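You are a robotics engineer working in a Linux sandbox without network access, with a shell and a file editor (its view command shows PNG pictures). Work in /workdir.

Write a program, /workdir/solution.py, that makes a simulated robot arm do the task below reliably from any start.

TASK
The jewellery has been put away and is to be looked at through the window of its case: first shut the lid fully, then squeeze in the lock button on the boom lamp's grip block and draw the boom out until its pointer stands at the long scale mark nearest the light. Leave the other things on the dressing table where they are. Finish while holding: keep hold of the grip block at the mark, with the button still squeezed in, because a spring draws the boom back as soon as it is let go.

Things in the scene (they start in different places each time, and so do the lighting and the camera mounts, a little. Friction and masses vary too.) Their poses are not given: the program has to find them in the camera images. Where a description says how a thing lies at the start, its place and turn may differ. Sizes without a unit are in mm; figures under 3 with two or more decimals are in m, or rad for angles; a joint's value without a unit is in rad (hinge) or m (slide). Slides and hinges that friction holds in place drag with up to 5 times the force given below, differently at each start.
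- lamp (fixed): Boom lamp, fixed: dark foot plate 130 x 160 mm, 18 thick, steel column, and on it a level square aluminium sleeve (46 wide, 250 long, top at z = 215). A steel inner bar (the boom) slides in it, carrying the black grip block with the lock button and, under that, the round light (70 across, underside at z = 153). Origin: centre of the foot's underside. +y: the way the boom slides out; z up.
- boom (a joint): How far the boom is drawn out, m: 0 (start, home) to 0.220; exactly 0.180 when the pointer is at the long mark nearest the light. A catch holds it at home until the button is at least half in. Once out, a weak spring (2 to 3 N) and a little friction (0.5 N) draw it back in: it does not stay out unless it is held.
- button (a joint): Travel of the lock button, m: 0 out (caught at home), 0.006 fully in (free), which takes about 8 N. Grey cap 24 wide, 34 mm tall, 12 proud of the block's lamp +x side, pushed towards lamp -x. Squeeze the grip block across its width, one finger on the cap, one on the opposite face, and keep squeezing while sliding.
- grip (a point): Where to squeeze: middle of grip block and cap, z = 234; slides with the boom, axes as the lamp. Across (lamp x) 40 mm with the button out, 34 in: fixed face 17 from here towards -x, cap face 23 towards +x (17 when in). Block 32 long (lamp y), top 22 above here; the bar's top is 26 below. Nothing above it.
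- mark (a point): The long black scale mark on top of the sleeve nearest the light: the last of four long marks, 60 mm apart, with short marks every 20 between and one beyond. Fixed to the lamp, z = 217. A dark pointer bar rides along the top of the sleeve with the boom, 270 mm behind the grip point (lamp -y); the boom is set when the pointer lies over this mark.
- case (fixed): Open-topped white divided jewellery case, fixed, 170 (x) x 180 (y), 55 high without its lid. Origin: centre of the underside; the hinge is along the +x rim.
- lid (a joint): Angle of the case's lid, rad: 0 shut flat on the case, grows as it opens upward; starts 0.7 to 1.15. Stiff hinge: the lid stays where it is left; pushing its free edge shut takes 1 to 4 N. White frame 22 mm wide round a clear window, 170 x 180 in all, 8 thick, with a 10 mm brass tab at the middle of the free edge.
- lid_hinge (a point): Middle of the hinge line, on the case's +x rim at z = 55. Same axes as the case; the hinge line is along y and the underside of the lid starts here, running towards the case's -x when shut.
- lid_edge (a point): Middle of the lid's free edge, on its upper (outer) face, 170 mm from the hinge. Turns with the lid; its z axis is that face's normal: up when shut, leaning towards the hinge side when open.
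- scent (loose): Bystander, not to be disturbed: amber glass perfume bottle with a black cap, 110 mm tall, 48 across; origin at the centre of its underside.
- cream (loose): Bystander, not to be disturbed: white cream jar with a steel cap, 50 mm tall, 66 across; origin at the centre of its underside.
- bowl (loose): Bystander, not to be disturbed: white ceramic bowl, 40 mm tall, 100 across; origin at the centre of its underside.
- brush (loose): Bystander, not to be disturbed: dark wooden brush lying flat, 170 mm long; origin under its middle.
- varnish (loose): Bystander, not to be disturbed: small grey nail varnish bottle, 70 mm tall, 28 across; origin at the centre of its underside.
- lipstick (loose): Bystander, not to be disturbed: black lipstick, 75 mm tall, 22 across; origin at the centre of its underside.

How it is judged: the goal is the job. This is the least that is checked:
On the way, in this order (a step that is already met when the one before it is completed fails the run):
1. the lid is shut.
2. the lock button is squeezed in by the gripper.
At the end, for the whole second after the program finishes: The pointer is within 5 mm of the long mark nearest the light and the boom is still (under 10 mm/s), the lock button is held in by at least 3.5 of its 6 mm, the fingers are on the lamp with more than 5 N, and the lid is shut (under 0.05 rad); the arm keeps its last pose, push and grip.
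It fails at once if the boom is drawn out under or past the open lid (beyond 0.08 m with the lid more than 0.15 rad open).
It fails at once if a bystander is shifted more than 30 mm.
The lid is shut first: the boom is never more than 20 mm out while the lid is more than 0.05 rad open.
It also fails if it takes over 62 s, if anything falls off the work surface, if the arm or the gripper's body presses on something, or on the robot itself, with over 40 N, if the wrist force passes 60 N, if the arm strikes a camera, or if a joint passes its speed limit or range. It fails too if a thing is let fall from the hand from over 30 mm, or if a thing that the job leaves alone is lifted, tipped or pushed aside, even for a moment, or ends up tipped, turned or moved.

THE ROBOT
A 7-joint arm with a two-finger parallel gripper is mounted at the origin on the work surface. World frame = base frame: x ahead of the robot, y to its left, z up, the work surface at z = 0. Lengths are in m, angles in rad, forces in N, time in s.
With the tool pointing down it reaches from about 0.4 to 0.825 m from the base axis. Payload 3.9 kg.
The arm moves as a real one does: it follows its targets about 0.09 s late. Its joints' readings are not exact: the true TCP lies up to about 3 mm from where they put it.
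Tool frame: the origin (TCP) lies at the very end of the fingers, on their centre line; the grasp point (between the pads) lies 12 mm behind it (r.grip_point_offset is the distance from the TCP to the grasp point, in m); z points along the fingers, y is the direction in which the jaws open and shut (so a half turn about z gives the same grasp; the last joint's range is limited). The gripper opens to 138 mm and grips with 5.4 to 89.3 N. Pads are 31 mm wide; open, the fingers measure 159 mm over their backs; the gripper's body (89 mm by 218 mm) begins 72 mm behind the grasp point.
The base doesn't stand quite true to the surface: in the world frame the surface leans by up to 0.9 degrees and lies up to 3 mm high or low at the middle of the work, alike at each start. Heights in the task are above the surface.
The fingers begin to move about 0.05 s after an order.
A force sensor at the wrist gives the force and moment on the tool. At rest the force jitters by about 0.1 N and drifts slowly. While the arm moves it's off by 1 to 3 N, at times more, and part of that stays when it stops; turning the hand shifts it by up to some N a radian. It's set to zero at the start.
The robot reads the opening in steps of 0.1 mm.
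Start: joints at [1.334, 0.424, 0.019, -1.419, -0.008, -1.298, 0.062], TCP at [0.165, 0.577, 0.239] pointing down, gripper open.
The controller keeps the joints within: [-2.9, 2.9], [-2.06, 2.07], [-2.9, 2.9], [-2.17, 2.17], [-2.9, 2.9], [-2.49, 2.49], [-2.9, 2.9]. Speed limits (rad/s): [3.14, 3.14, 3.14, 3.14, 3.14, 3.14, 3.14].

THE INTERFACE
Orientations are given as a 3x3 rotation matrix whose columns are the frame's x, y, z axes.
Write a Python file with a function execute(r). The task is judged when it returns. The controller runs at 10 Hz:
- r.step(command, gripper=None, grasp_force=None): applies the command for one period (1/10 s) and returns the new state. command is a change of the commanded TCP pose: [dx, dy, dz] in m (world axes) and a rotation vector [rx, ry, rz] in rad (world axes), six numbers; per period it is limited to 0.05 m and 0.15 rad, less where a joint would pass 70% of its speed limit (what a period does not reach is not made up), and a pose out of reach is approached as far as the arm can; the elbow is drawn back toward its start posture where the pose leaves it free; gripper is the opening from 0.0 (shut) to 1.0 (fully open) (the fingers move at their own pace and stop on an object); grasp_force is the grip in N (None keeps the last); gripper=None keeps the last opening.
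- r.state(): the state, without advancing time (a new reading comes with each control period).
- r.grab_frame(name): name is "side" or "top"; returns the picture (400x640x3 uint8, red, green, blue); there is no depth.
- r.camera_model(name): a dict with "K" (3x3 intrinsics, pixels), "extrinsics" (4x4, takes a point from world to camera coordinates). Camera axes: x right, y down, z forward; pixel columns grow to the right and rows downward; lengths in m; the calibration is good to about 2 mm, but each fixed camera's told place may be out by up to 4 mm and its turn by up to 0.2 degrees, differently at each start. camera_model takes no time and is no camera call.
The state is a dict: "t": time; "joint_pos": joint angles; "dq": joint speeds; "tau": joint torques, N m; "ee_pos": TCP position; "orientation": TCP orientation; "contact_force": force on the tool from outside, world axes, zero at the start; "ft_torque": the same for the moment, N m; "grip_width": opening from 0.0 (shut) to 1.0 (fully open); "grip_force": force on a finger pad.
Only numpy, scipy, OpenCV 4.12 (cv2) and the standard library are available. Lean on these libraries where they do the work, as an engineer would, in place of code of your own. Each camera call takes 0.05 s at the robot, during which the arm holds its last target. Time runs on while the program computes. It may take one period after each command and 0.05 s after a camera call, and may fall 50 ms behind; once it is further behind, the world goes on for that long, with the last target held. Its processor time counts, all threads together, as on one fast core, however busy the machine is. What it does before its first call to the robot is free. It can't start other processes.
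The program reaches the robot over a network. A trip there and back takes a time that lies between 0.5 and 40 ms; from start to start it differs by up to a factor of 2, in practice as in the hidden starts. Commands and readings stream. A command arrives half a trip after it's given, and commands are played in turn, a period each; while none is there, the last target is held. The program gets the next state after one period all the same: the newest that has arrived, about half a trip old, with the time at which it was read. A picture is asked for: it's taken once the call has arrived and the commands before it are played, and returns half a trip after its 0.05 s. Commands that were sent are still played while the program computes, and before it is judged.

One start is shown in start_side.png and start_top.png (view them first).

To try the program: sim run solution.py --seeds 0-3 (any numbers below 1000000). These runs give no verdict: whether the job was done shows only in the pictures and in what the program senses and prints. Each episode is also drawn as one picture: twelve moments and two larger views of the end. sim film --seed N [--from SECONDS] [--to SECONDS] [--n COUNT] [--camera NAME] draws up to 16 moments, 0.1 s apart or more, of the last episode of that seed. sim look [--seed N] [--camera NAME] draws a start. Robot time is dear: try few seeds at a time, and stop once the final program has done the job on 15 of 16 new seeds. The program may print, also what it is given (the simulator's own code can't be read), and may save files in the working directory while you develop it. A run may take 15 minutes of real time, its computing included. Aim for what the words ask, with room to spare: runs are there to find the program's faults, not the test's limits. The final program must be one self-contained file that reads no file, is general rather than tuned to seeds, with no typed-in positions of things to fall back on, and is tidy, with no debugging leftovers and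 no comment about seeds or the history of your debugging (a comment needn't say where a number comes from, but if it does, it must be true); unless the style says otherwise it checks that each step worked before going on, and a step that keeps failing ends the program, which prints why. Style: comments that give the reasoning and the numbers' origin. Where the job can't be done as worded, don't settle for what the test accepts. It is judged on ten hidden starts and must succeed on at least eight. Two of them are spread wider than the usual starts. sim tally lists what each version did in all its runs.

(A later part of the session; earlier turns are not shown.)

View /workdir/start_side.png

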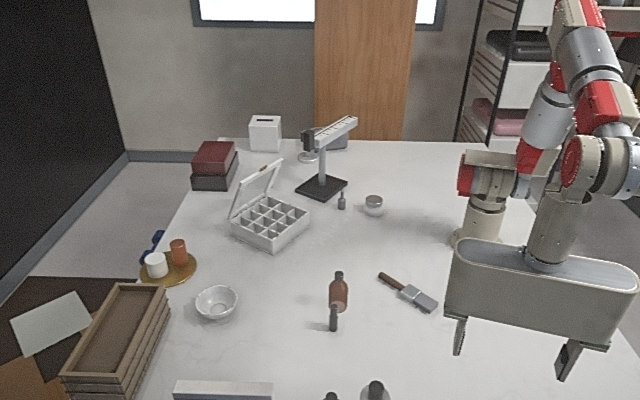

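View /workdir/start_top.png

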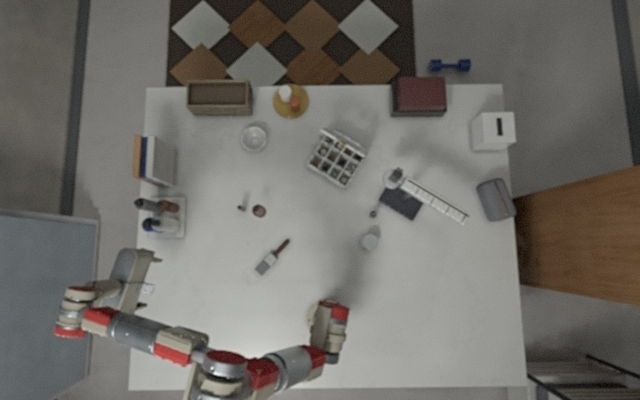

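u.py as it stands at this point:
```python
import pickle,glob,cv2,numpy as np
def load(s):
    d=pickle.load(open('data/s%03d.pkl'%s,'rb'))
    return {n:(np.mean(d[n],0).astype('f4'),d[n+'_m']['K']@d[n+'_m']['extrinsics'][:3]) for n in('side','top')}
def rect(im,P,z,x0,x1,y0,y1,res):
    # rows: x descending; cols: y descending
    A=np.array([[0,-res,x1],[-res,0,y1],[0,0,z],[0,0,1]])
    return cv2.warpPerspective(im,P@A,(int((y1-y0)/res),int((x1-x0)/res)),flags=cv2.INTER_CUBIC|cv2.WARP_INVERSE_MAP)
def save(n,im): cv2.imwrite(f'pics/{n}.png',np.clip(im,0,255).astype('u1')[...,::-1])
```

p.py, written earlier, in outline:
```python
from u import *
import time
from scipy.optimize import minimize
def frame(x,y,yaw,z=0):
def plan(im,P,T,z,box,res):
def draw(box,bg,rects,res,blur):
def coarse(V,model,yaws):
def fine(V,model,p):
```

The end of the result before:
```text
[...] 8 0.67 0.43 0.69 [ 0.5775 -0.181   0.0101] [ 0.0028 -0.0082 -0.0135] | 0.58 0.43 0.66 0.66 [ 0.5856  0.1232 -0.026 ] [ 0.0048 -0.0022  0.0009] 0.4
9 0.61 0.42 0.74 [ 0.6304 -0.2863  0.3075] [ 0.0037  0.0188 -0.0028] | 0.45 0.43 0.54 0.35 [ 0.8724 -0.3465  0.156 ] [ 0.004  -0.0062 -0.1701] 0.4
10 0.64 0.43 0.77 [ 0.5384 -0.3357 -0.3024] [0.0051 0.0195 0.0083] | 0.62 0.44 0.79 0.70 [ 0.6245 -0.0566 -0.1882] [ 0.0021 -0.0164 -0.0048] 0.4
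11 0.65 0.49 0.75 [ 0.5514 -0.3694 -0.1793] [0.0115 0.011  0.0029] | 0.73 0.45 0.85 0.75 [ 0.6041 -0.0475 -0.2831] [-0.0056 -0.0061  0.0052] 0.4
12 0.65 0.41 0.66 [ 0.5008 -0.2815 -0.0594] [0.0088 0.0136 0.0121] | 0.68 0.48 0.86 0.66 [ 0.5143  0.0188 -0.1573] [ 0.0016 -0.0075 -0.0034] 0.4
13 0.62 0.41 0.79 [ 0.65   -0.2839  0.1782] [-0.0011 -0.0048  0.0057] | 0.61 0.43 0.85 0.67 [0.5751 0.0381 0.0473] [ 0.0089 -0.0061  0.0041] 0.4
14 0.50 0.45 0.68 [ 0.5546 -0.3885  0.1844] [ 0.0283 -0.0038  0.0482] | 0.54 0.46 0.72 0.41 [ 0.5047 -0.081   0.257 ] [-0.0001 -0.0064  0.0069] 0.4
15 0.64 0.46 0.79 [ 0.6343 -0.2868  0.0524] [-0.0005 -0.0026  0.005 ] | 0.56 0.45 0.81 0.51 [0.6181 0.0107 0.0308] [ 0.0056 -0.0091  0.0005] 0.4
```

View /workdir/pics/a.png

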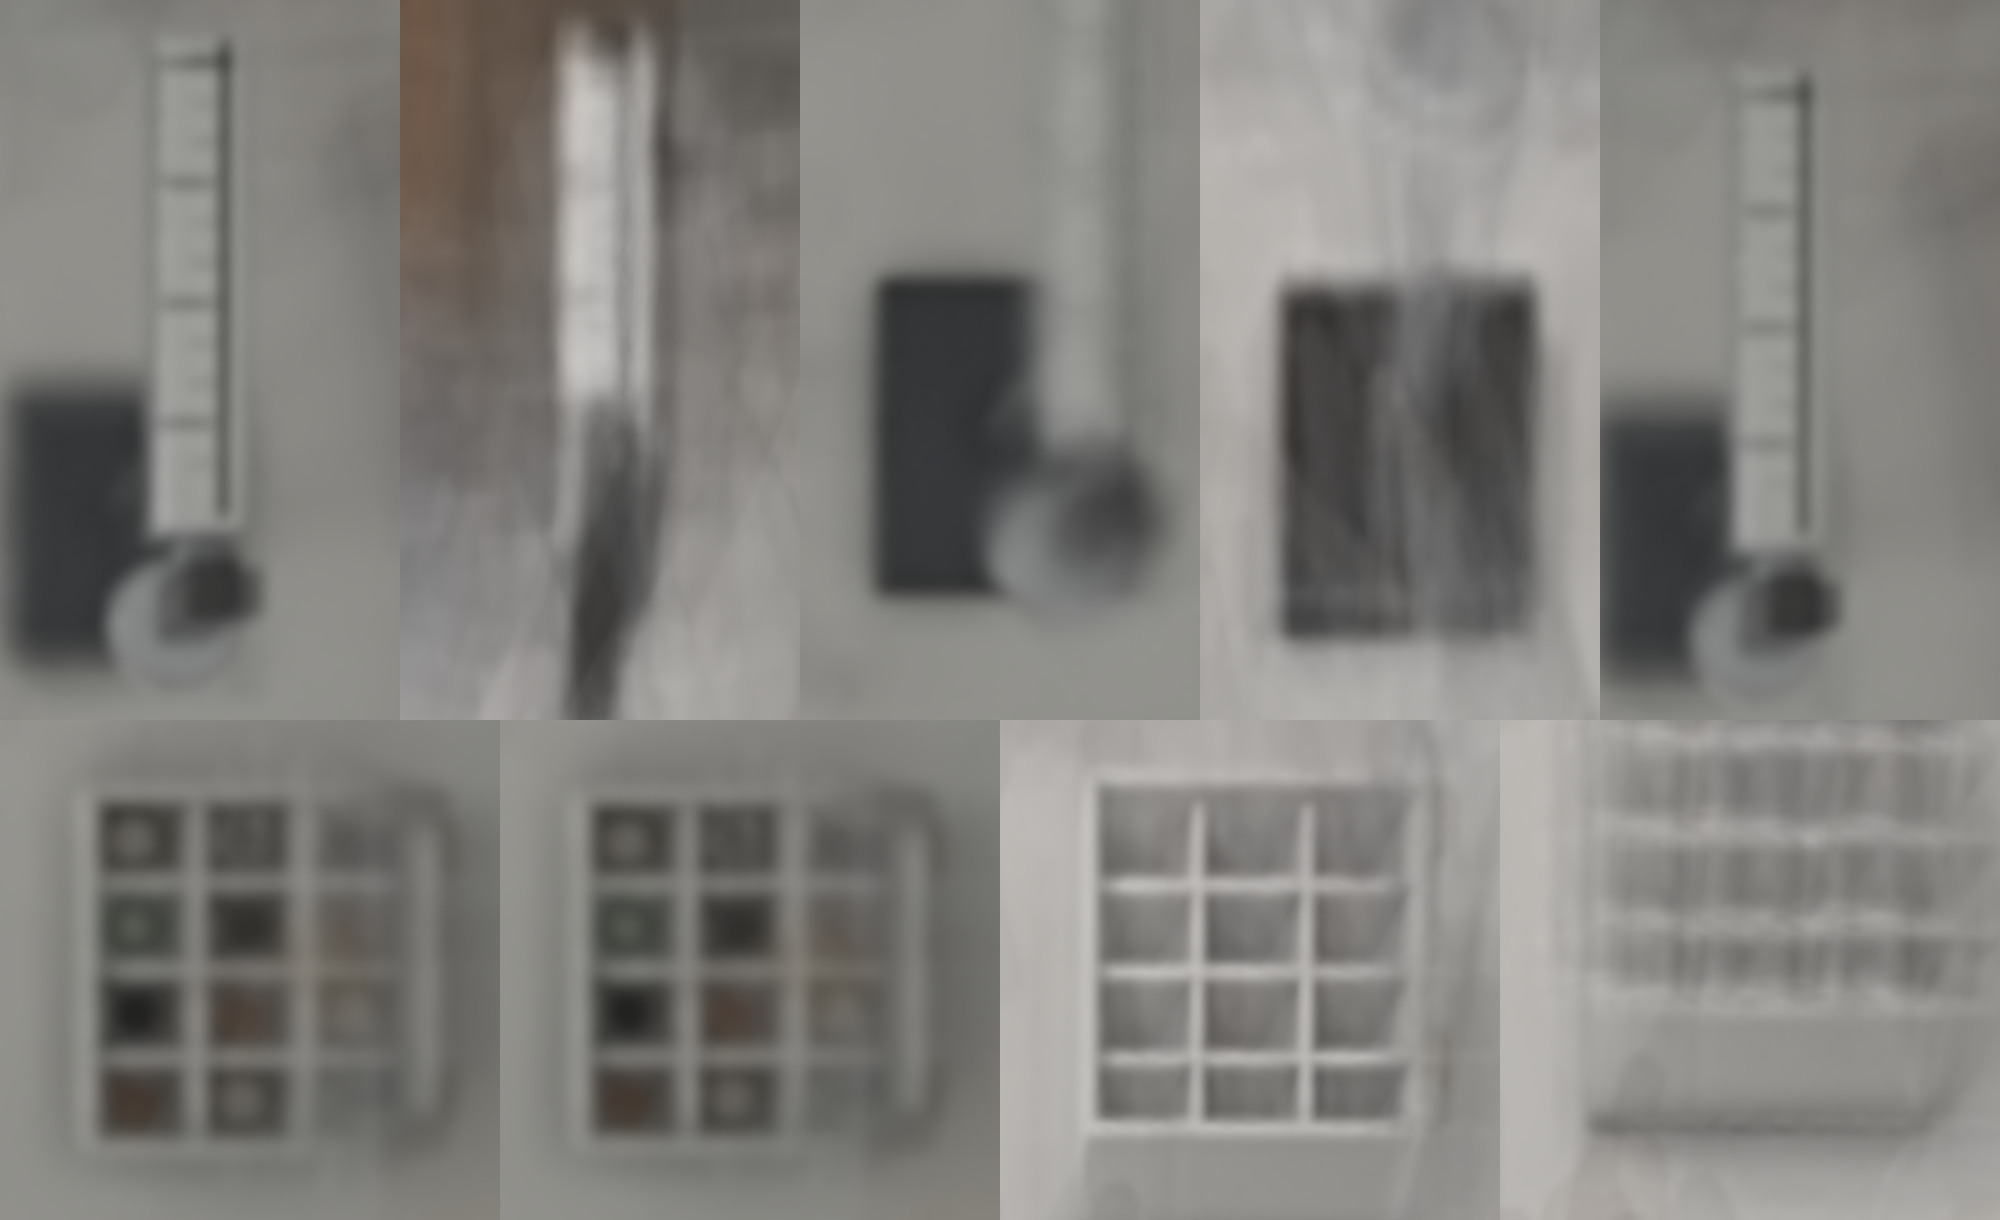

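```bash
cd /workdir; cat > p2.py <<'E'
from u import *
from p import frame,plan
import time
from scipy.optimize import minimize
def draw(box,bg,rects,res,blur):
    x0,x1,y0,y1=box
    im=np.full((y1-y0,x1-x0),bg,'f4')
    for a,b,c,d,v in rects: im[max(c-y0,0):max(d-y0,0),max(a-x0,0):max(b-x0,0)]=v
    im=cv2.GaussianBlur(im,(0,0),blur)
    return cv2.resize(im,None,fx=.001/res,fy=.001/res,interpolation=cv2.INTER_AREA)
SLEEVE=((-24,24,-210,42),.7,[(-23,23,-200,50,1),(10,15,-197,40,.1)]+[(-18,12,y-1,y+1,.1) for y in(-10,-70,-130,-190)]+[(-18,15,-192,-188,.1)])
FOOT=((-84,84,-96,96),1,[(-65,65,-80,80,0)])
BLOCK=((-30,30,54,108),1,[(-17,20,64,96,0)])
def cells(w,h): return [(x-w,x+w,y-h,y+h,0) for x in(-54,0,54) for y in(-65,-22,22,65)]
LAMP=[('top',.217,SLEEVE),('top',.018,FOOT),('side',.018,FOOT),('top',.25,BLOCK)]
CASE=[('top',.033,((-102,-24,-102,102),.8,[(-85,85,-90,90,1)]+cells(21,17))),
('top',.033,((-102,84,-102,102),.8,[(-85,85,-90,90,1)]+cells(21,17))),
('side',.050,((-90,60,-78,60),.8,[(-85,85,-90,90,1)]+cells(25,19)))]
def coarse(V,model,yaws):
    res=.006;best=[];R=.48;c=(.6,0)
    tp=[draw(*t,res,3) for _,_,t in model]
    for yaw in yaws:
        T=frame(*c,yaw);S=0
        for (cam,z,(box,_,_)),t in zip(model,tp):
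            b=np.array(box)/1000+[-R,R,-R,R]
            s=cv2.matchTemplate(plan(*V[cam],T,z,b,res),t,cv2.TM_CCOEFF_NORMED)
            S=S+cv2.dilate(s,np.ones((3,3)))*.5+s*.5
        for k in range(3):
          _,m,_,(i,j)=cv2.minMaxLoc(S)
          p=T@[i*res-R,j*res-R,0,1]
          best.append((m/len(model),p[0],p[1],yaw))
          cv2.circle(S,(i,j),4,-9,-1)
    best.sort(reverse=True)
    out=[]
    for q in best:
        if all(np.hypot(q[1]-b[1],q[2]-b[2])>.025 or abs(q[3]-b[3])>.25 for b in out): out.append(q)
    return out[:5]
def fine(V,model,p):
    res=.002
    tp=[draw(*t,res,2.5) for _,_,t in model]
    def f(q):
        T=frame(*q)
        return -np.mean([cv2.matchTemplate(plan(*V[cam],T,z,np.array(m[0])/1000,res),t,cv2.TM_CCOEFF_NORMED)[0,0] for (cam,z,m),t in zip(model,tp)])
    o=minimize(f,p,method='Nelder-Mead',options=dict(initial_simplex=np.array(p)+np.vstack([np.zeros(3),np.diag([.004,.004,.04])]),xatol=3e-4,fatol=1e-4))
    return -o.fun,o.x
if __name__=='__main__':
  cv2.setNumThreads(1);np.set_printoptions(precision=3,suppress=True)
  out={}
  for s in range(16):
    d=load(s);V={k:(v[0].mean(2),v[1]) for k,v in d.items()}
    H={}
    for k,(g,P) in V.items():
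        h=g-cv2.GaussianBlur(g,(0,0),5); H[k]=(h/np.sqrt(cv2.GaussianBlur(h*h,(0,0),5)+9),P)
    t=time.time()
    l=coarse(V,LAMP,np.arange(-np.pi,np.pi,.06));c=coarse(H,CASE,np.arange(-1.5,1.5,.08))
    lf=[fine(V,LAMP,q[1:]) for q in l];cf=[fine(H,CASE,q[1:]) for q in c]
    L0=max(lf,key=lambda a:a[0])[1];C=max(cf,key=lambda a:a[0])[1]
    ls,L=fine(V,LAMP[:1],L0);c1,C1=fine(H,CASE[:1],C);c2,C2=fine(H,CASE[2:],C)
    print(s,np.array([q[0] for q in lf]),'%.2f'%ls,L,L0-L,'|',np.array([q[0] for q in cf]),'%.2f %.2f'%(c1,c2),C,C1-C2,'%.1f'%(time.time()-t))
    out[s]=(L,C,C1,C2)
  pickle.dump(out,open('poses.pkl','wb'))
E
python3 p2.py
```

```text
0 [0.675 0.457 0.433 0.428 0.429] 0.83 [ 0.595 -0.235  0.008] [-0.     0.001  0.005] | [0.622 0.534 0.478 0.414 0.394] 0.75 0.82 [ 0.597  0.086 -0.121] [ 0.001 -0.007  0.005] 1.4
1 [0.708 0.45  0.449 0.447 0.43 ] 0.78 [ 0.564 -0.296 -0.378] [-0.001  0.001  0.012] | [0.654 0.548 0.455 0.441 0.376] 0.84 0.82 [ 0.693  0.001 -0.317] [ 0.007 -0.004  0.002] 1.4
2 [0.683 0.466 0.474 0.458 0.414] 0.68 [ 0.66  -0.163  0.493] [ 0.001 -0.003  0.004] | [0.503 0.436 0.425 0.34  0.368] 0.62 0.47 [0.515 0.098 0.453] [0.006 0.006 0.023] 1.4
3 [0.755 0.456 0.455 0.452 0.428] 0.88 [ 0.513 -0.29  -0.243] [0.    0.001 0.003] | [0.743 0.607 0.564 0.501 0.511] 0.84 0.82 [ 0.577  0.007 -0.355] [ 0.001 -0.     0.011] 1.4
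4 [0.684 0.474 0.427 0.423 0.429] 0.87 [ 0.588 -0.259  0.036] [-0.    -0.     0.004] | [0.621 0.562 0.493 0.467 0.463] 0.78 0.86 [ 0.584  0.047 -0.046] [-0.003 -0.009 -0.009] 1.5
5 [0.626 0.461 0.626 0.423 0.429] 0.75 [ 0.572 -0.305  0.002] [-0.    -0.001  0.005] | [0.725 0.619 0.577 0.479 0.447] 0.88 0.67 [ 0.558 -0.001 -0.12 ] [-0.001 -0.004 -0.005] 1.5
6 [0.665 0.456 0.441 0.411 0.4  ] 0.81 [ 0.59  -0.368  0.128] [ 0.001 -0.    -0.006] | [0.729 0.672 0.566 0.557 0.502] 0.88 0.81 [ 0.568 -0.056  0.08 ] [-0.002 -0.006  0.011] 1.4
7 [0.664 0.465 0.454 0.43  0.433] 0.86 [ 0.542 -0.309  0.023] [ 0. -0. -0.] | [0.74  0.622 0.595 0.469 0.442] 0.88 0.84 [0.533 0.013 0.128] [-0.003 -0.005  0.006] 1.5
8 [0.689 0.512 0.512 0.4   0.416] 0.79 [ 0.577 -0.18   0.015] [ 0.001 -0.001 -0.004] | [0.734 0.582 0.486 0.438 0.444] 0.88 0.77 [ 0.587  0.12  -0.037] [0.003 0.002 0.   ] 1.5
9 [0.667 0.473 0.438 0.419 0.402] 0.80 [ 0.629 -0.285  0.311] [-0.    -0.     0.005] | [0.53  0.415 0.42  0.389 0.395] 0.84 0.32 [0.538 0.024 0.434] [-0.013  0.024 -0.042] 1.4
10 [0.688 0.429 0.432 0.417 0.688] 0.82 [ 0.539 -0.335 -0.301] [-0.     0.     0.004] | [0.644 0.584 0.487 0.457 0.454] 0.86 0.87 [ 0.627 -0.054 -0.18 ] [ 0.001 -0.01  -0.002] 1.4
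11 [0.707 0.51  0.457 0.474 0.446] 0.87 [ 0.551 -0.369 -0.176] [-0.     0.001  0.004] | [0.655 0.523 0.524 0.439 0.522] 0.75 0.84 [ 0.603 -0.049 -0.288] [-0.008 -0.001 -0.002] 1.3
12 [0.728 0.727 0.438 0.728 0.399] 0.86 [ 0.501 -0.28  -0.056] [ 0.    -0.002 -0.002] | [0.722 0.597 0.582 0.465 0.431] 0.87 0.72 [ 0.514  0.015 -0.166] [-0.002 -0.001 -0.01 ] 1.4
13 [0.684 0.414 0.418 0.423 0.391] 0.83 [ 0.649 -0.283  0.182] [-0.001  0.     0.007] | [0.635 0.514 0.482 0.505 0.404] 0.80 0.76 [0.576 0.035 0.032] [ 0.005 -0.     0.013] 1.4
14 [0.542 0.431 0.448 0.432 0.418] 0.77 [ 0.554 -0.387  0.184] [ 0.001 -0.    -0.01 ] | [0.695 0.58  0.547 0.484 0.445] 0.84 0.57 [ 0.505 -0.083  0.252] [-0.002 -0.001 -0.002] 1.4
15 [0.663 0.663 0.456 0.419 0.407] 0.82 [ 0.634 -0.286  0.054] [-0.001 -0.     0.009] | [0.683 0.6   0.552 0.513 0.561] 0.82 0.65 [0.619 0.009 0.012] [ 0.004 -0.004 -0.001] 1.4
```

```bash
cd /workdir; cat > p3.py <<'E'
from p2 import *
def lidT(C,a):
    c,s=np.cos(a),np.sin(a)
    return frame(*C)@np.array([[c,0,s,.085],[0,1,0,0],[-s,0,c,.055],[0,0,0,1]])
def proj(P,X):
    X=np.atleast_2d(X);q=np.c_[X,np.ones(len(X))]@P.T;return q[:,:2]/q[:,2:]
def yellow(im):
    im=im/np.median(im[150:250,220:420].reshape(-1,3),0)
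    r,g,b=cv2.GaussianBlur(im,(0,0),.8).transpose(2,0,1)
    return np.clip(np.minimum(r-b,2*(g-b)),0,None)
from scipy.ndimage import map_coordinates
poses=pickle.load(open('poses.pkl','rb'));ims=[];ys=[]
np.set_printoptions(precision=2,suppress=True,linewidth=200)
A=np.arange(-.1,1.5,.02)
for s in range(16):
    d=load(s);L,C,_,_=poses[s];sc={}
    for k,(im,P) in d.items():
        Y=yellow(im)
        v=[]
        for a in A:
            uv=proj(P@lidT(C,a),[[-.175,y,.004] for y in(-.01,0,.01)])
            v.append(map_coordinates(cv2.GaussianBlur(Y,(0,0),1),uv.T[::-1],order=1).mean())
        sc[k]=np.array(v)
    a=A[np.argmax(np.sqrt(sc['top']*sc['side']))]
    print(s,'%.2f'%a,[(k,'%.2f %.3f med %.3f'%(A[v.argmax()],v.max(),np.median(v))) for k,v in sc.items()])
    row=[];yr=[]
    for k,(im,P) in d.items():
        c=proj(P@frame(*C),[0,0,.1])[0].astype(int)-50;Z=2.4
        o=cv2.resize(im[c[1]:c[1]+100,c[0]:c[0]+100],None,fx=Z,fy=Z,interpolation=cv2.INTER_CUBIC)
        yr.append(cv2.resize(yellow(im)[c[1]:c[1]+100,c[0]:c[0]+100],None,fx=Z,fy=Z)*700)
        for T,pts,col in((frame(*C),[[-.085,-.09,.055],[-.085,.09,.055],[.085,.09,.055],[.085,-.09,.055]],(0,255,0)),(lidT(C,a),[[0,-.09,.008],[0,.09,.008],[-.17,.09,.008],[-.17,-.09,.008]],(255,0,0))):
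            cv2.polylines(o,[np.round((proj(P@T,pts)-c+.5)*Z-.5).astype('i4')],True,col)
        row.append(o)
    ims.append(np.hstack(row));ys.append(np.hstack(yr))
save('a',np.vstack([np.vstack([np.hstack(ims[i:i+4]) for i in range(0,16,4)]),np.dstack([np.vstack([np.hstack(ys[i:i+4]) for i in range(0,16,4)])]*3)]))
E
python3 p3.py
```

View /workdir/pics/a.png

```text
0 0.80 [('side', '0.82 0.143 med 0.000'), ('top', '0.80 0.128 med 0.000')]
1 0.94 [('side', '0.94 0.111 med 0.003'), ('top', '0.96 0.083 med 0.001')]
2 0.96 [('side', '0.96 0.138 med 0.000'), ('top', '0.94 0.083 med 0.002')]
3 1.04 [('side', '1.04 0.092 med 0.000'), ('top', '1.02 0.114 med 0.023')]
4 1.08 [('side', '1.10 0.092 med 0.000'), ('top', '1.08 0.118 med 0.000')]
5 0.72 [('side', '0.72 0.158 med 0.000'), ('top', '0.72 0.097 med 0.003')]
6 1.00 [('side', '1.00 0.101 med 0.001'), ('top', '1.00 0.107 med 0.000')]
7 1.06 [('side', '1.06 0.112 med 0.000'), ('top', '1.04 0.209 med 0.002')]
8 0.74 [('side', '0.74 0.121 med 0.001'), ('top', '0.76 0.113 med 0.004')]
9 0.68 [('side', '0.68 0.092 med 0.005'), ('top', '0.70 0.086 med 0.013')]
10 0.90 [('side', '0.90 0.121 med 0.001'), ('top', '0.90 0.201 med 0.018')]
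11 1.14 [('side', '1.16 0.077 med 0.000'), ('top', '1.10 0.124 med 0.003')]
12 1.10 [('side', '1.12 0.098 med 0.000'), ('top', '1.10 0.131 med 0.000')]
13 1.10 [('side', '1.10 0.116 med 0.000'), ('top', '1.12 0.108 med 0.001')]
14 0.92 [('side', '0.94 0.119 med 0.002'), ('top', '0.90 0.098 med 0.004')]
15 0.90 [('side', '0.90 0.108 med 0.000'), ('top', '0.92 0.065 med 0.000')]
```

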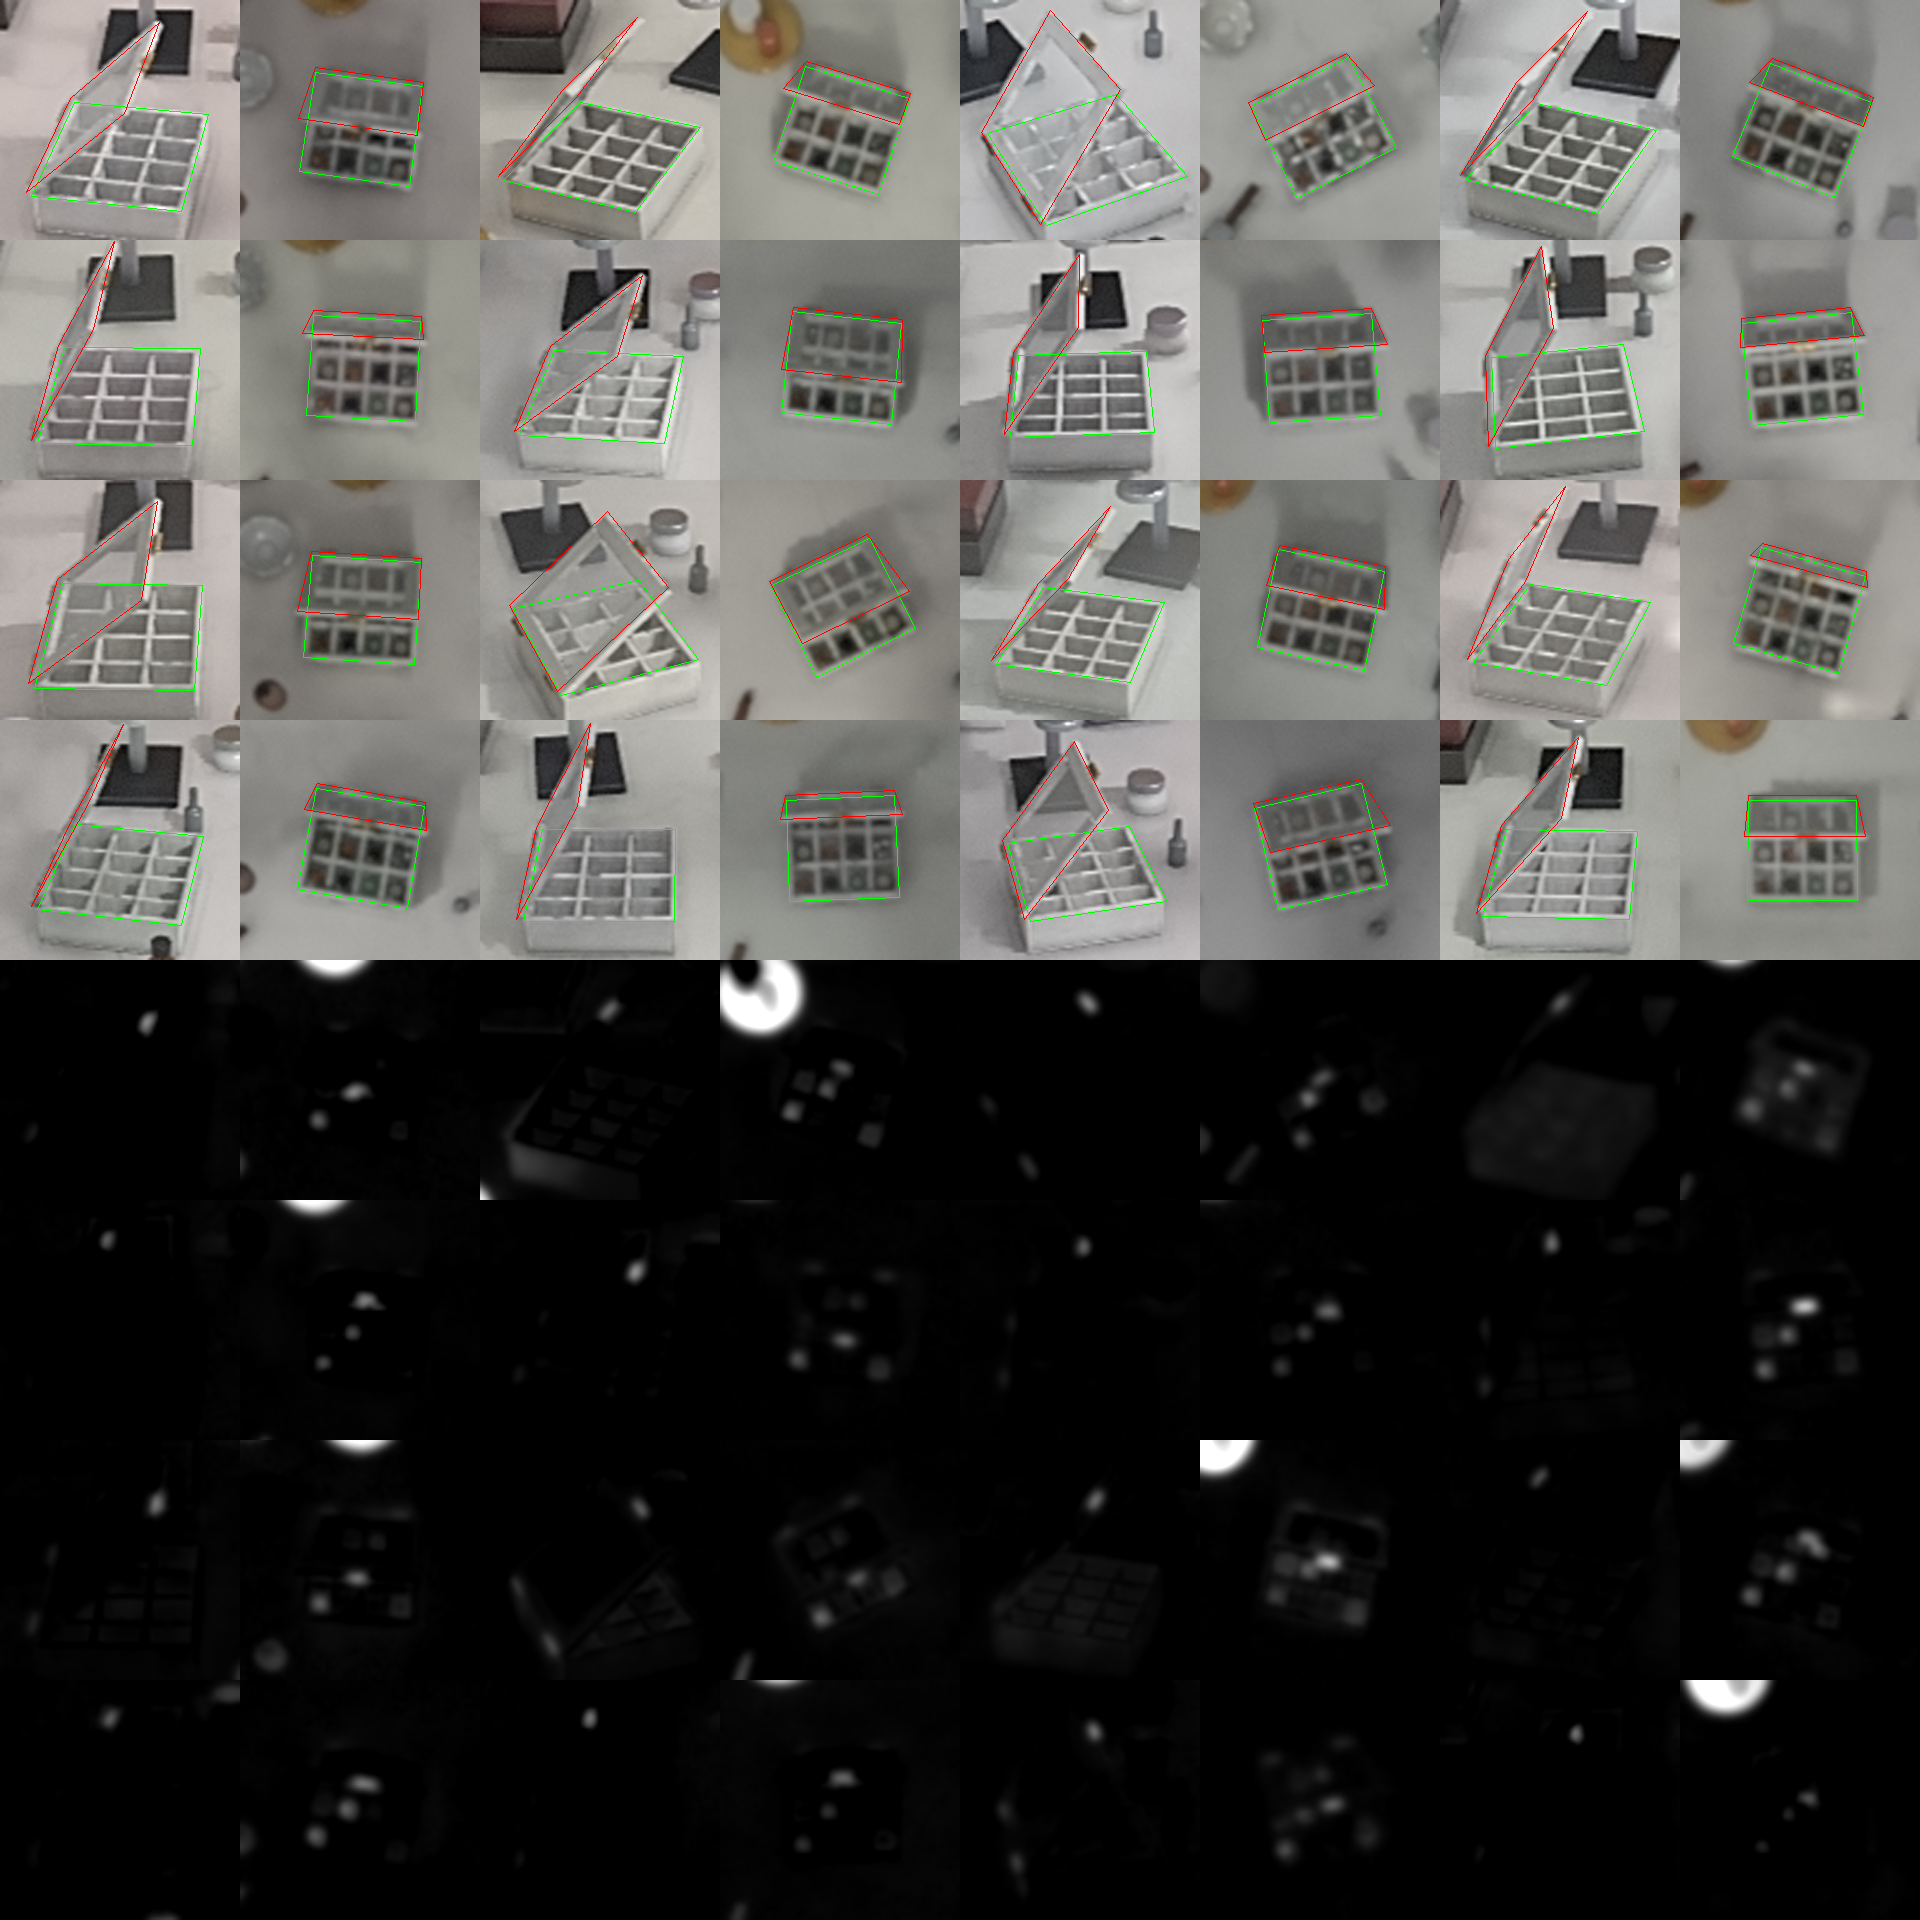

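```bash
cd /workdir; cat > solution.py <<'E'
"""Shut the jewellery case, then draw the lamp's boom out to its mark and hold it.

The lamp and the case are found by matching flat drawings of their faces against
the two camera pictures. That is good to some 5 mm (the cameras' own error); the
wrist force takes up the rest wherever the hand touches something.
Units are m, rad, N and s, except in the drawings, which are in mm.
"""
from collections import namedtuple

import cv2
import numpy as np
from scipy.ndimage import map_coordinates
from scipy.optimize import minimize
from scipy.spatial.transform import Rotation

DT = 0.1                    # control period
UP = np.array([0.0, 0.0, 1.0])
FULL_OPENING = 0.138
FINGER_THICKNESS = 0.0105   # (159 over the backs - 138 opening) / 2
FORCE_LIMIT = 42.0          # give up well short of the 60 N allowed at the wrist

# From the task's description.
HINGE = (0.085, 0.0, 0.055)     # in the case's frame
LID_THICKNESS = 0.008
TAB_RADIUS = 0.175              # the 10 mm tab stands out from the 170 mm lid
PUSH_RADIUS = 0.160             # middle of the frame, which spans 148 to 170 mm
GRIP_HEIGHT = 0.234
SQUEEZED_WIDTH = 0.034
BOOM_TRAVEL = 0.180
# Measured in the pictures: at home the block is 80 mm ahead of the foot's centre.
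GRIP_AHEAD = 0.080


class Failure(Exception):
    """A step that did not work; the message says why."""


# ------------------------------------------------------------------ seeing

# A level drawing in a thing's own frame: the camera it is matched in, its height
# (m), its extent (x0, x1, y0, y1), a background grey and rectangles
# (x0, x1, y0, y1, grey). Sizes the task doesn't give (the sleeve's place on the
# foot, the pointer's rod, the compartments) were measured in rectified pictures.
Patch = namedtuple("Patch", "camera z box ground rects")

LONG_MARKS = (-190, -130, -70, -10)
SLEEVE = Patch("top", 0.217, (-24, 24, -210, 42), 0.7,
               [(-23, 23, -200, 50, 1), (10, 15, -197, 40, 0.1), (-18, 15, -192, -188, 0.1)]
               + [(-18, 12, y - 1, y + 1, 0.1) for y in LONG_MARKS])
LAMP = [SLEEVE,
        Patch("top", 0.250, (-30, 30, 54, 108), 1, [(-17, 20, 64, 96, 0)]),
        Patch("top", 0.018, (-84, 84, -96, 96), 1, [(-65, 65, -80, 80, 0)]),
        Patch("side", 0.018, (-84, 84, -96, 96), 1, [(-65, 65, -80, 80, 0)])]


def compartments(half_x, half_y):
    """The white case with its 3 x 4 darker compartments."""
    return [(-85, 85, -90, 90, 1)] + [(x - half_x, x + half_x, y - half_y, y + half_y, 0)
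                                      for x in (-54, 0, 54) for y in (-65, -22, 22, 65)]


# From above the compartments show as dark floors, centred at half their depth; the
# row by the free edge is never under the lid, so it counts once more on its own.
# From the side only the dividers' tops show, 5 mm under the rim.
CASE = [Patch("top", 0.033, (-102, -24, -102, 102), 0.8, compartments(21, 17)),
        Patch("top", 0.033, (-102, 84, -102, 102), 0.8, compartments(21, 17)),
        Patch("side", 0.050, (-90, 60, -78, 60), 0.8, compartments(25, 19))]


def frame(x, y, yaw):
    """4x4 pose of a thing that stands on the surface."""
    pose = np.eye(4)
    pose[:3, :3] = Rotation.from_rotvec(yaw * UP).as_matrix()
    pose[:2, 3] = x, y
    return pose


def on_lid(case, angle, radius, lift):
    """World point on the lid's centre line, `radius` from the hinge, `lift` over its underside."""
    local = HINGE + Rotation.from_euler("y", angle).apply([-radius, 0.0, lift])
    return local @ case[:3, :3].T + case[:3, 3]


def look(r, frames=3):
    """{camera: (picture, 3x4 projection)}; a few frames are averaged against noise."""
    views = {}
    for name in ("top", "side"):
        model = r.camera_model(name)
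        picture = np.mean([r.grab_frame(name) for _ in range(frames)], axis=0, dtype=np.float32)
        views[name] = picture, np.asarray(model["K"]) @ np.asarray(model["extrinsics"])[:3]
    return views


def filtered(views, function):
    return {name: (function(picture), P) for name, (picture, P) in views.items()}


def grey(picture):
    return picture.mean(axis=2)


def detail(picture):
    """Local contrast: brings out the white-on-white case whatever the light and shadows."""
    fine = grey(picture) - cv2.GaussianBlur(grey(picture), (0, 0), 5)
    return fine / np.sqrt(cv2.GaussianBlur(fine * fine, (0, 0), 5) + 9)


def brass(picture):
    """Yellowness, white-balanced on the table, which fills the middle of both pictures."""
    h, w = picture.shape[:2]
    white = np.median(picture[3 * h // 8:5 * h // 8, w // 3:2 * w // 3].reshape(-1, 3), axis=0)
    red, green, blue = cv2.split(cv2.GaussianBlur(picture / white, (0, 0), 0.8))
    return cv2.GaussianBlur(np.clip(np.minimum(red - blue, 2 * (green - blue)), 0, None), (0, 0), 1.2)


def draw(patch, pixel):
    """The patch as a picture with `pixel` m pixels, blurred about as the cameras blur."""
    x0, x1, y0, y1 = patch.box
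    picture = np.full((y1 - y0, x1 - x0), patch.ground, np.float32)
    for left, right, near, far, value in patch.rects:
        cv2.rectangle(picture, (left - x0, near - y0), (right - x0 - 1, far - y0 - 1), value, -1)
    picture = cv2.GaussianBlur(picture, (0, 0), 2.5)
    return cv2.resize(picture, None, fx=0.001 / pixel, fy=0.001 / pixel, interpolation=cv2.INTER_AREA)


def rectify(views, patch, pose, pixel, margin=0.0):
    """What the patch's camera shows of the patch's plane, seen square on."""
    picture, P = views[patch.camera]
    x0, x1, y0, y1 = np.array(patch.box) / 1000 + margin * np.array([-1, 1, -1, 1])
    plane = np.array([[pixel, 0, x0 + pixel / 2], [0, pixel, y0 + pixel / 2], [0, 0, patch.z], [0, 0, 1]])
    size = round((x1 - x0) / pixel), round((y1 - y0) / pixel)
    return cv2.warpPerspective(picture, P @ pose @ plane, size, borderMode=cv2.BORDER_REPLICATE,
                               flags=cv2.INTER_LINEAR | cv2.WARP_INVERSE_MAP)


def correlate(views, patch, drawing, pose, pixel, margin=0.0):
    return cv2.matchTemplate(rectify(views, patch, pose, pixel, margin), drawing, cv2.TM_CCOEFF_NORMED)


def search(views, patches, yaws, count=5):
    """The best few distinct (x, y, yaw) on a 6 mm grid over the space ahead of the arm."""
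    pixel, margin, mid_reach = 0.006, 0.48, 0.6
    drawings = [draw(patch, pixel) for patch in patches]
    found = []
    for yaw in yaws:
        pose = frame(mid_reach, 0.0, yaw)
        maps = [correlate(views, p, d, pose, pixel, margin) for p, d in zip(patches, drawings)]
        # The dilated term forgives the cameras for disagreeing by one cell.
        total = sum(m + cv2.dilate(m, None) for m in maps)
        for _ in range(3):
            _, score, _, cell = cv2.minMaxLoc(total)
            x, y = (pose @ [cell[0] * pixel - margin, cell[1] * pixel - margin, 0, 1])[:2]
            found.append((score, np.array([x, y, yaw])))
            cv2.circle(total, cell, 4, -99, -1)
    distinct = []
    for _, guess in sorted(found, key=lambda f: -f[0]):
        if all(np.linalg.norm(guess[:2] - d[:2]) > 0.025 or abs(guess[2] - d[2]) > 0.25 for d in distinct):
            distinct.append(guess)
            if len(distinct) == count:
                break
    return distinct


def refine(views, patches, guess):
    """(mean correlation, (x, y, yaw)) of the best fit near the guess."""
    pixel = 0.002
    drawings = [draw(patch, pixel) for patch in patches]

    def cost(place):
        pose = frame(*place)
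        return -np.mean([correlate(views, p, d, pose, pixel)[0, 0] for p, d in zip(patches, drawings)])

    simplex = guess + np.vstack([np.zeros(3), np.diag([0.004, 0.004, 0.04])])
    fit = minimize(cost, guess, method="Nelder-Mead",
                   options={"initial_simplex": simplex, "xatol": 3e-4, "fatol": 1e-4})
    return -fit.fun, fit.x


def find_lamp(views):
    views = filtered(views, grey)
    fits = [refine(views, LAMP, guess) for guess in search(views, LAMP, np.arange(-np.pi, np.pi, 0.06))]
    # The long thin sleeve, seen from above, fixes the line of the boom best.
    score, place = refine(views, [SLEEVE], max(fits, key=lambda f: f[0])[1])
    if score < 0.45:        # true fits correlate at about 0.7 to 0.9
        raise Failure(f"the lamp was not recognised (correlation {score:.2f})")
    return frame(*place)


def find_tab(yellow, case):
    """(strength, lid angle): where on its arc the brass tab shows in all the given views.

    A tab in clear view has a strength of about 0.1.
    """
    angles = np.arange(-0.15, 1.5, 0.01)
    arc = np.c_[on_lid(case, angles, TAB_RADIUS, LID_THICKNESS / 2), np.ones(len(angles))]
    strength = 1.0
    for picture, P in yellow.values():
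        u, v, w = P @ arc.T
        strength = strength * map_coordinates(picture, [v / w, u / w], order=1) ** (1 / len(yellow))
    return strength.max(), angles[strength.argmax()]


def find_case(views, lamp):
    """(pose, lid angle). The case lies along the boom, which settles its half-turn symmetry."""
    contrast, yellow = filtered(views, detail), filtered(views, brass)
    yaws = np.arctan2(lamp[1, 0], lamp[0, 0]) + np.arange(-1.2, 1.2, 0.08)
    fits = []
    for guess in search(contrast, CASE, yaws):
        score, place = refine(contrast, CASE, guess)
        strength, angle = find_tab(yellow, frame(*place))
        # The grid also fits fairly well one compartment off; the tab doesn't.
        fits.append((score + 2 * min(strength, 0.08), score, strength, angle, place))
    _, score, strength, angle, place = max(fits, key=lambda f: f[0])
    if score < 0.35 or strength < 0.02:     # true fits correlate at about 0.5 to 0.75
        raise Failure(f"the case was not recognised (correlation {score:.2f}, tab {strength:.3f})")
    return frame(*place), angle


def survey(r):
    """(lamp pose, case pose, lid angle), with a second and longer look if the first fails."""
    for frames in (3, 8):
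        try:
            views = look(r, frames)
            lamp = find_lamp(views)
            return (lamp, *find_case(views, lamp))
        except Failure as failure:
            reason = failure
    raise reason


# ------------------------------------------------------------------ moving

def hand_down(pose):
    """Tool pointing down with its jaws along the thing's x axis."""
    return np.column_stack([pose[:3, 1], pose[:3, 0], -UP])


def ease(length, speed):
    """Fractions of a path, one a period, that start and stop gently and peak at `speed`."""
    steps = max(3, int(np.ceil(np.pi / 2 * length / speed / DT)))
    return (1 - np.cos(np.linspace(0, np.pi, steps + 1))) / 2


class Arm:
    """Relative moves of the TCP, with the wrist force watched in every period."""

    def __init__(self, r):
        self.r = r
        self.state = r.state()
        self.bias = np.zeros(3)

    @property
    def position(self):
        return np.array(self.state["ee_pos"])

    @property
    def force(self):
        return self.state["contact_force"] - self.bias

    @property
    def opening(self):
        return self.state["grip_width"] * FULL_OPENING

    def step(self, shift=(0, 0, 0), turn=(0, 0, 0), opening=None, grip=None):
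        gripper = None if opening is None else opening / FULL_OPENING
        self.state = self.r.step(np.r_[shift, turn], gripper=gripper, grasp_force=grip)

    def guarded_step(self, shift=(0, 0, 0), turn=(0, 0, 0), limit=FORCE_LIMIT, **fingers):
        self.step(shift, turn, **fingers)
        force = self.force
        if np.linalg.norm(force) > limit:
            self.step(0.005 * force / np.linalg.norm(force))    # give way before stopping
            raise Failure(f"unexpected force {force.round(1)} N at {self.position.round(3)}")

    def wait(self, periods):
        for _ in range(periods):
            self.guarded_step()

    def tare(self):
        """Zero the force at rest and clear of everything: moving and turning shift it."""
        readings = []
        for _ in range(3):
            self.step()
            readings.append(self.state["contact_force"])
        self.bias = np.mean(readings, axis=0)

    def move(self, shift, turn=np.zeros(3), speed=0.3, limit=FORCE_LIMIT):
        # A radian of turn is given as much time as 0.3 m of travel.
        length = max(np.linalg.norm(shift), 0.3 * np.linalg.norm(turn))
        for part in np.diff(ease(length, speed)):
            self.guarded_step(part * shift, part * turn, limit)

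    def go(self, target, orientation, speed=0.3, tolerance=0.001, limit=FORCE_LIMIT):
        """Move in free space, then take out what the arm's sag has left."""
        def error():
            turn = Rotation.from_matrix(orientation @ self.state["orientation"].T).as_rotvec()
            return target - self.position, turn

        for _ in range(4):
            self.move(*error(), speed, limit)
            self.wait(3)
            shift, turn = error()
            if np.linalg.norm(shift) < tolerance and np.linalg.norm(turn) < 10 * tolerance:
                return
        if np.linalg.norm(shift) > max(tolerance, 0.005):
            raise Failure(f"the arm can't reach {target.round(3)}")


# ------------------------------------------------------------------ the job

def push_lid(arm, case, angle):
    """Push the lid down along its arc with the shut fingers, until the case stops it."""
    def tip(a):
        # The sloping lid meets the fingertips' leading edge, a finger ahead of the TCP.
        return on_lid(case, a, PUSH_RADIUS, LID_THICKNESS) + FINGER_THICKNESS * case[:3, 0]

    start, slow = angle + 0.15, 0.10    # 24 mm clear of the lid; 16 mm short of shut
    arm.step(opening=0.0, grip=30.0)
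    # Travel with the fingertips 30 mm over the tab.
    height = max(on_lid(case, start, TAB_RADIUS, LID_THICKNESS)[2] + 0.03, arm.position[2])
    arm.move((height - arm.position[2]) * UP)
    arm.go(np.r_[tip(start)[:2], height], hand_down(case), tolerance=0.005)
    arm.go(tip(start), hand_down(case), speed=0.12, tolerance=0.002)
    arm.tare()

    path = tip(start + (slow - start) * ease(PUSH_RADIUS * (start - slow), 0.07))
    loads = []
    for shift in np.diff(path, axis=0):
        arm.guarded_step(shift)
        loads.append(arm.force[2])
    drag = max(np.median(loads[-8:]), 0.0)
    for _ in range(45):
        arm.guarded_step(-0.001 * UP)
        if arm.force[2] > drag + 8.0:
            break
    else:
        raise Failure("the lid's stop was not felt")
    arm.wait(2)
    arm.move(0.03 * UP, speed=0.1)


def shut_lid(arm, case, angle, lamp):
    push_lid(arm, case, angle)
    height = GRIP_HEIGHT + 0.022 + 0.035
    arm.move((height - arm.position[2]) * UP)
    arm.step(opening=0.075)
    arm.go((lamp @ [0.0, GRIP_AHEAD, height, 1])[:3], hand_down(lamp), tolerance=0.003)
    yellow = filtered(look(arm.r), brass)
    print("lid", find_tab(yellow, case), [find_tab({k: v}, case) for k, v in yellow.items()])


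def squeeze_button(arm, lamp):
    across = lamp[:3, 0]
    target = (lamp @ [0.0, GRIP_AHEAD, GRIP_HEIGHT + 0.002 - arm.r.grip_point_offset, 1])[:3]
    arm.tare()
    arm.go(target, hand_down(lamp), speed=0.08, limit=12.0)
    arm.tare()
    for opening in np.r_[np.arange(0.070, 0.028, -0.002), np.full(10, 0.028)]:
        arm.guarded_step(np.clip(1e-4 * (arm.force @ across), -0.002, 0.002) * across, opening=opening, grip=15.0)
    for _ in range(8):
        arm.guarded_step(np.clip(5e-5 * (arm.force @ across), -0.002, 0.002) * across, opening=0.0, grip=40.0)
    print("width", arm.opening, arm.state["grip_force"], (arm.position - target) @ lamp[:3, :3])


def draw_boom(arm, lamp):
    along = lamp[:3, 1]
    home = arm.position

    def give():
        side = arm.force - (arm.force @ along) * along
        return np.clip(4e-5 * side, -0.001, 0.001)

    for part in np.diff(ease(BOOM_TRAVEL, 0.05)):
        arm.guarded_step(part * BOOM_TRAVEL * along + give(), limit=30.0)
    arm.wait(3)
    for _ in range(10):
        arm.guarded_step(0.25 * (BOOM_TRAVEL - np.linalg.norm(arm.position - home)) * along + give())
    arm.wait(4)
    print("out", (arm.position - home) @ lamp[:3, :3], arm.opening, arm.force)
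    look(arm.r)


def execute(r):
    cv2.setNumThreads(1)    # all threads' time counts against the clock
    try:
        lamp, case, angle = survey(r)
        arm = Arm(r)
        shut_lid(arm, case, angle, lamp)
        squeeze_button(arm, lamp)
        draw_boom(arm, lamp)
    except Failure as failure:
        print("Stopped:", failure)
E
cat > wrap.txt <<'E'

_ex=execute
def execute(r):
    import pickle,sys
    L={'steps':[],'frames':[],'m':{n:r.camera_model(n) for n in('top','side')}}
    class W:
        grip_point_offset=r.grip_point_offset
        def state(s): return r.state()
        def camera_model(s,n): return r.camera_model(n)
        def grab_frame(s,n):
            f=r.grab_frame(n);L['frames'].append((len(L['steps']),n,f));return f
        def step(s,c,gripper=None,grasp_force=None):
            st=r.step(c,gripper=gripper,grasp_force=grasp_force)
            f=sys._getframe(1)
            while f.f_code.co_name in('step','guarded_step','wait','move','go','tare'): f=f.f_back
            L['steps'].append((f.f_code.co_name,np.array(c),gripper,st));return st
    try: _ex(W())
    finally:
        k='%08x'%(hash(float(L['m']['top']['extrinsics'][0,3]))&0xffffffff)
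        print('KEY',k);pickle.dump(L,open('data/r_%s.pkl'%k,'wb'))
E
cat > go.sh <<'E'
cat solution.py wrap.txt > dev.py; sim run dev.py --seeds $1 | tee log
python3 - <<'F'
import re,os
for s,k in re.findall(r'seed (\d+):.*?KEY (\w+)',open('log').read(),re.S): os.rename(f'data/r_{k}.pkl','data/run%03d.pkl'%int(s))
F
E
cat > off.py <<'E'
from u import *
import solution as S,time
np.set_printoptions(precision=3,suppress=True)
for s in range(16):
    v=load(s);t=time.process_time();L=S.find_lamp(v);C,a=S.find_case(v,L)
    print(s,L[:2,3],np.arctan2(L[1,0],L[0,0]).round(3),C[:2,3],np.arctan2(C[1,0],C[0,0]).round(3),round(a,2),round(time.process_time()-t,1))
E
cat > lg.py <<'E'
import pickle,sys,numpy as np
np.set_printoptions(precision=1,suppress=True,linewidth=200,floatmode='fixed')
L=pickle.load(open('data/run%03d.pkl'%int(sys.argv[1]),'rb'));c=np.array([.165,.577,.239])
t0,t1=map(float,sys.argv[2:4])
for n,cm,g,s in L['steps']:
    c=c+cm[:3]
    if t0<=s['t']<=t1: print(n[:6],'%.1f'%s['t'],s['ee_pos']*1e3,(c-s['ee_pos'])*1e3,'F',s['contact_force'],'w %.1f g %.1f'%(s['grip_width']*138,s['grip_force']))
E
python3 off.py && bash go.sh 0 && python3 lg.py 0 0 60
```

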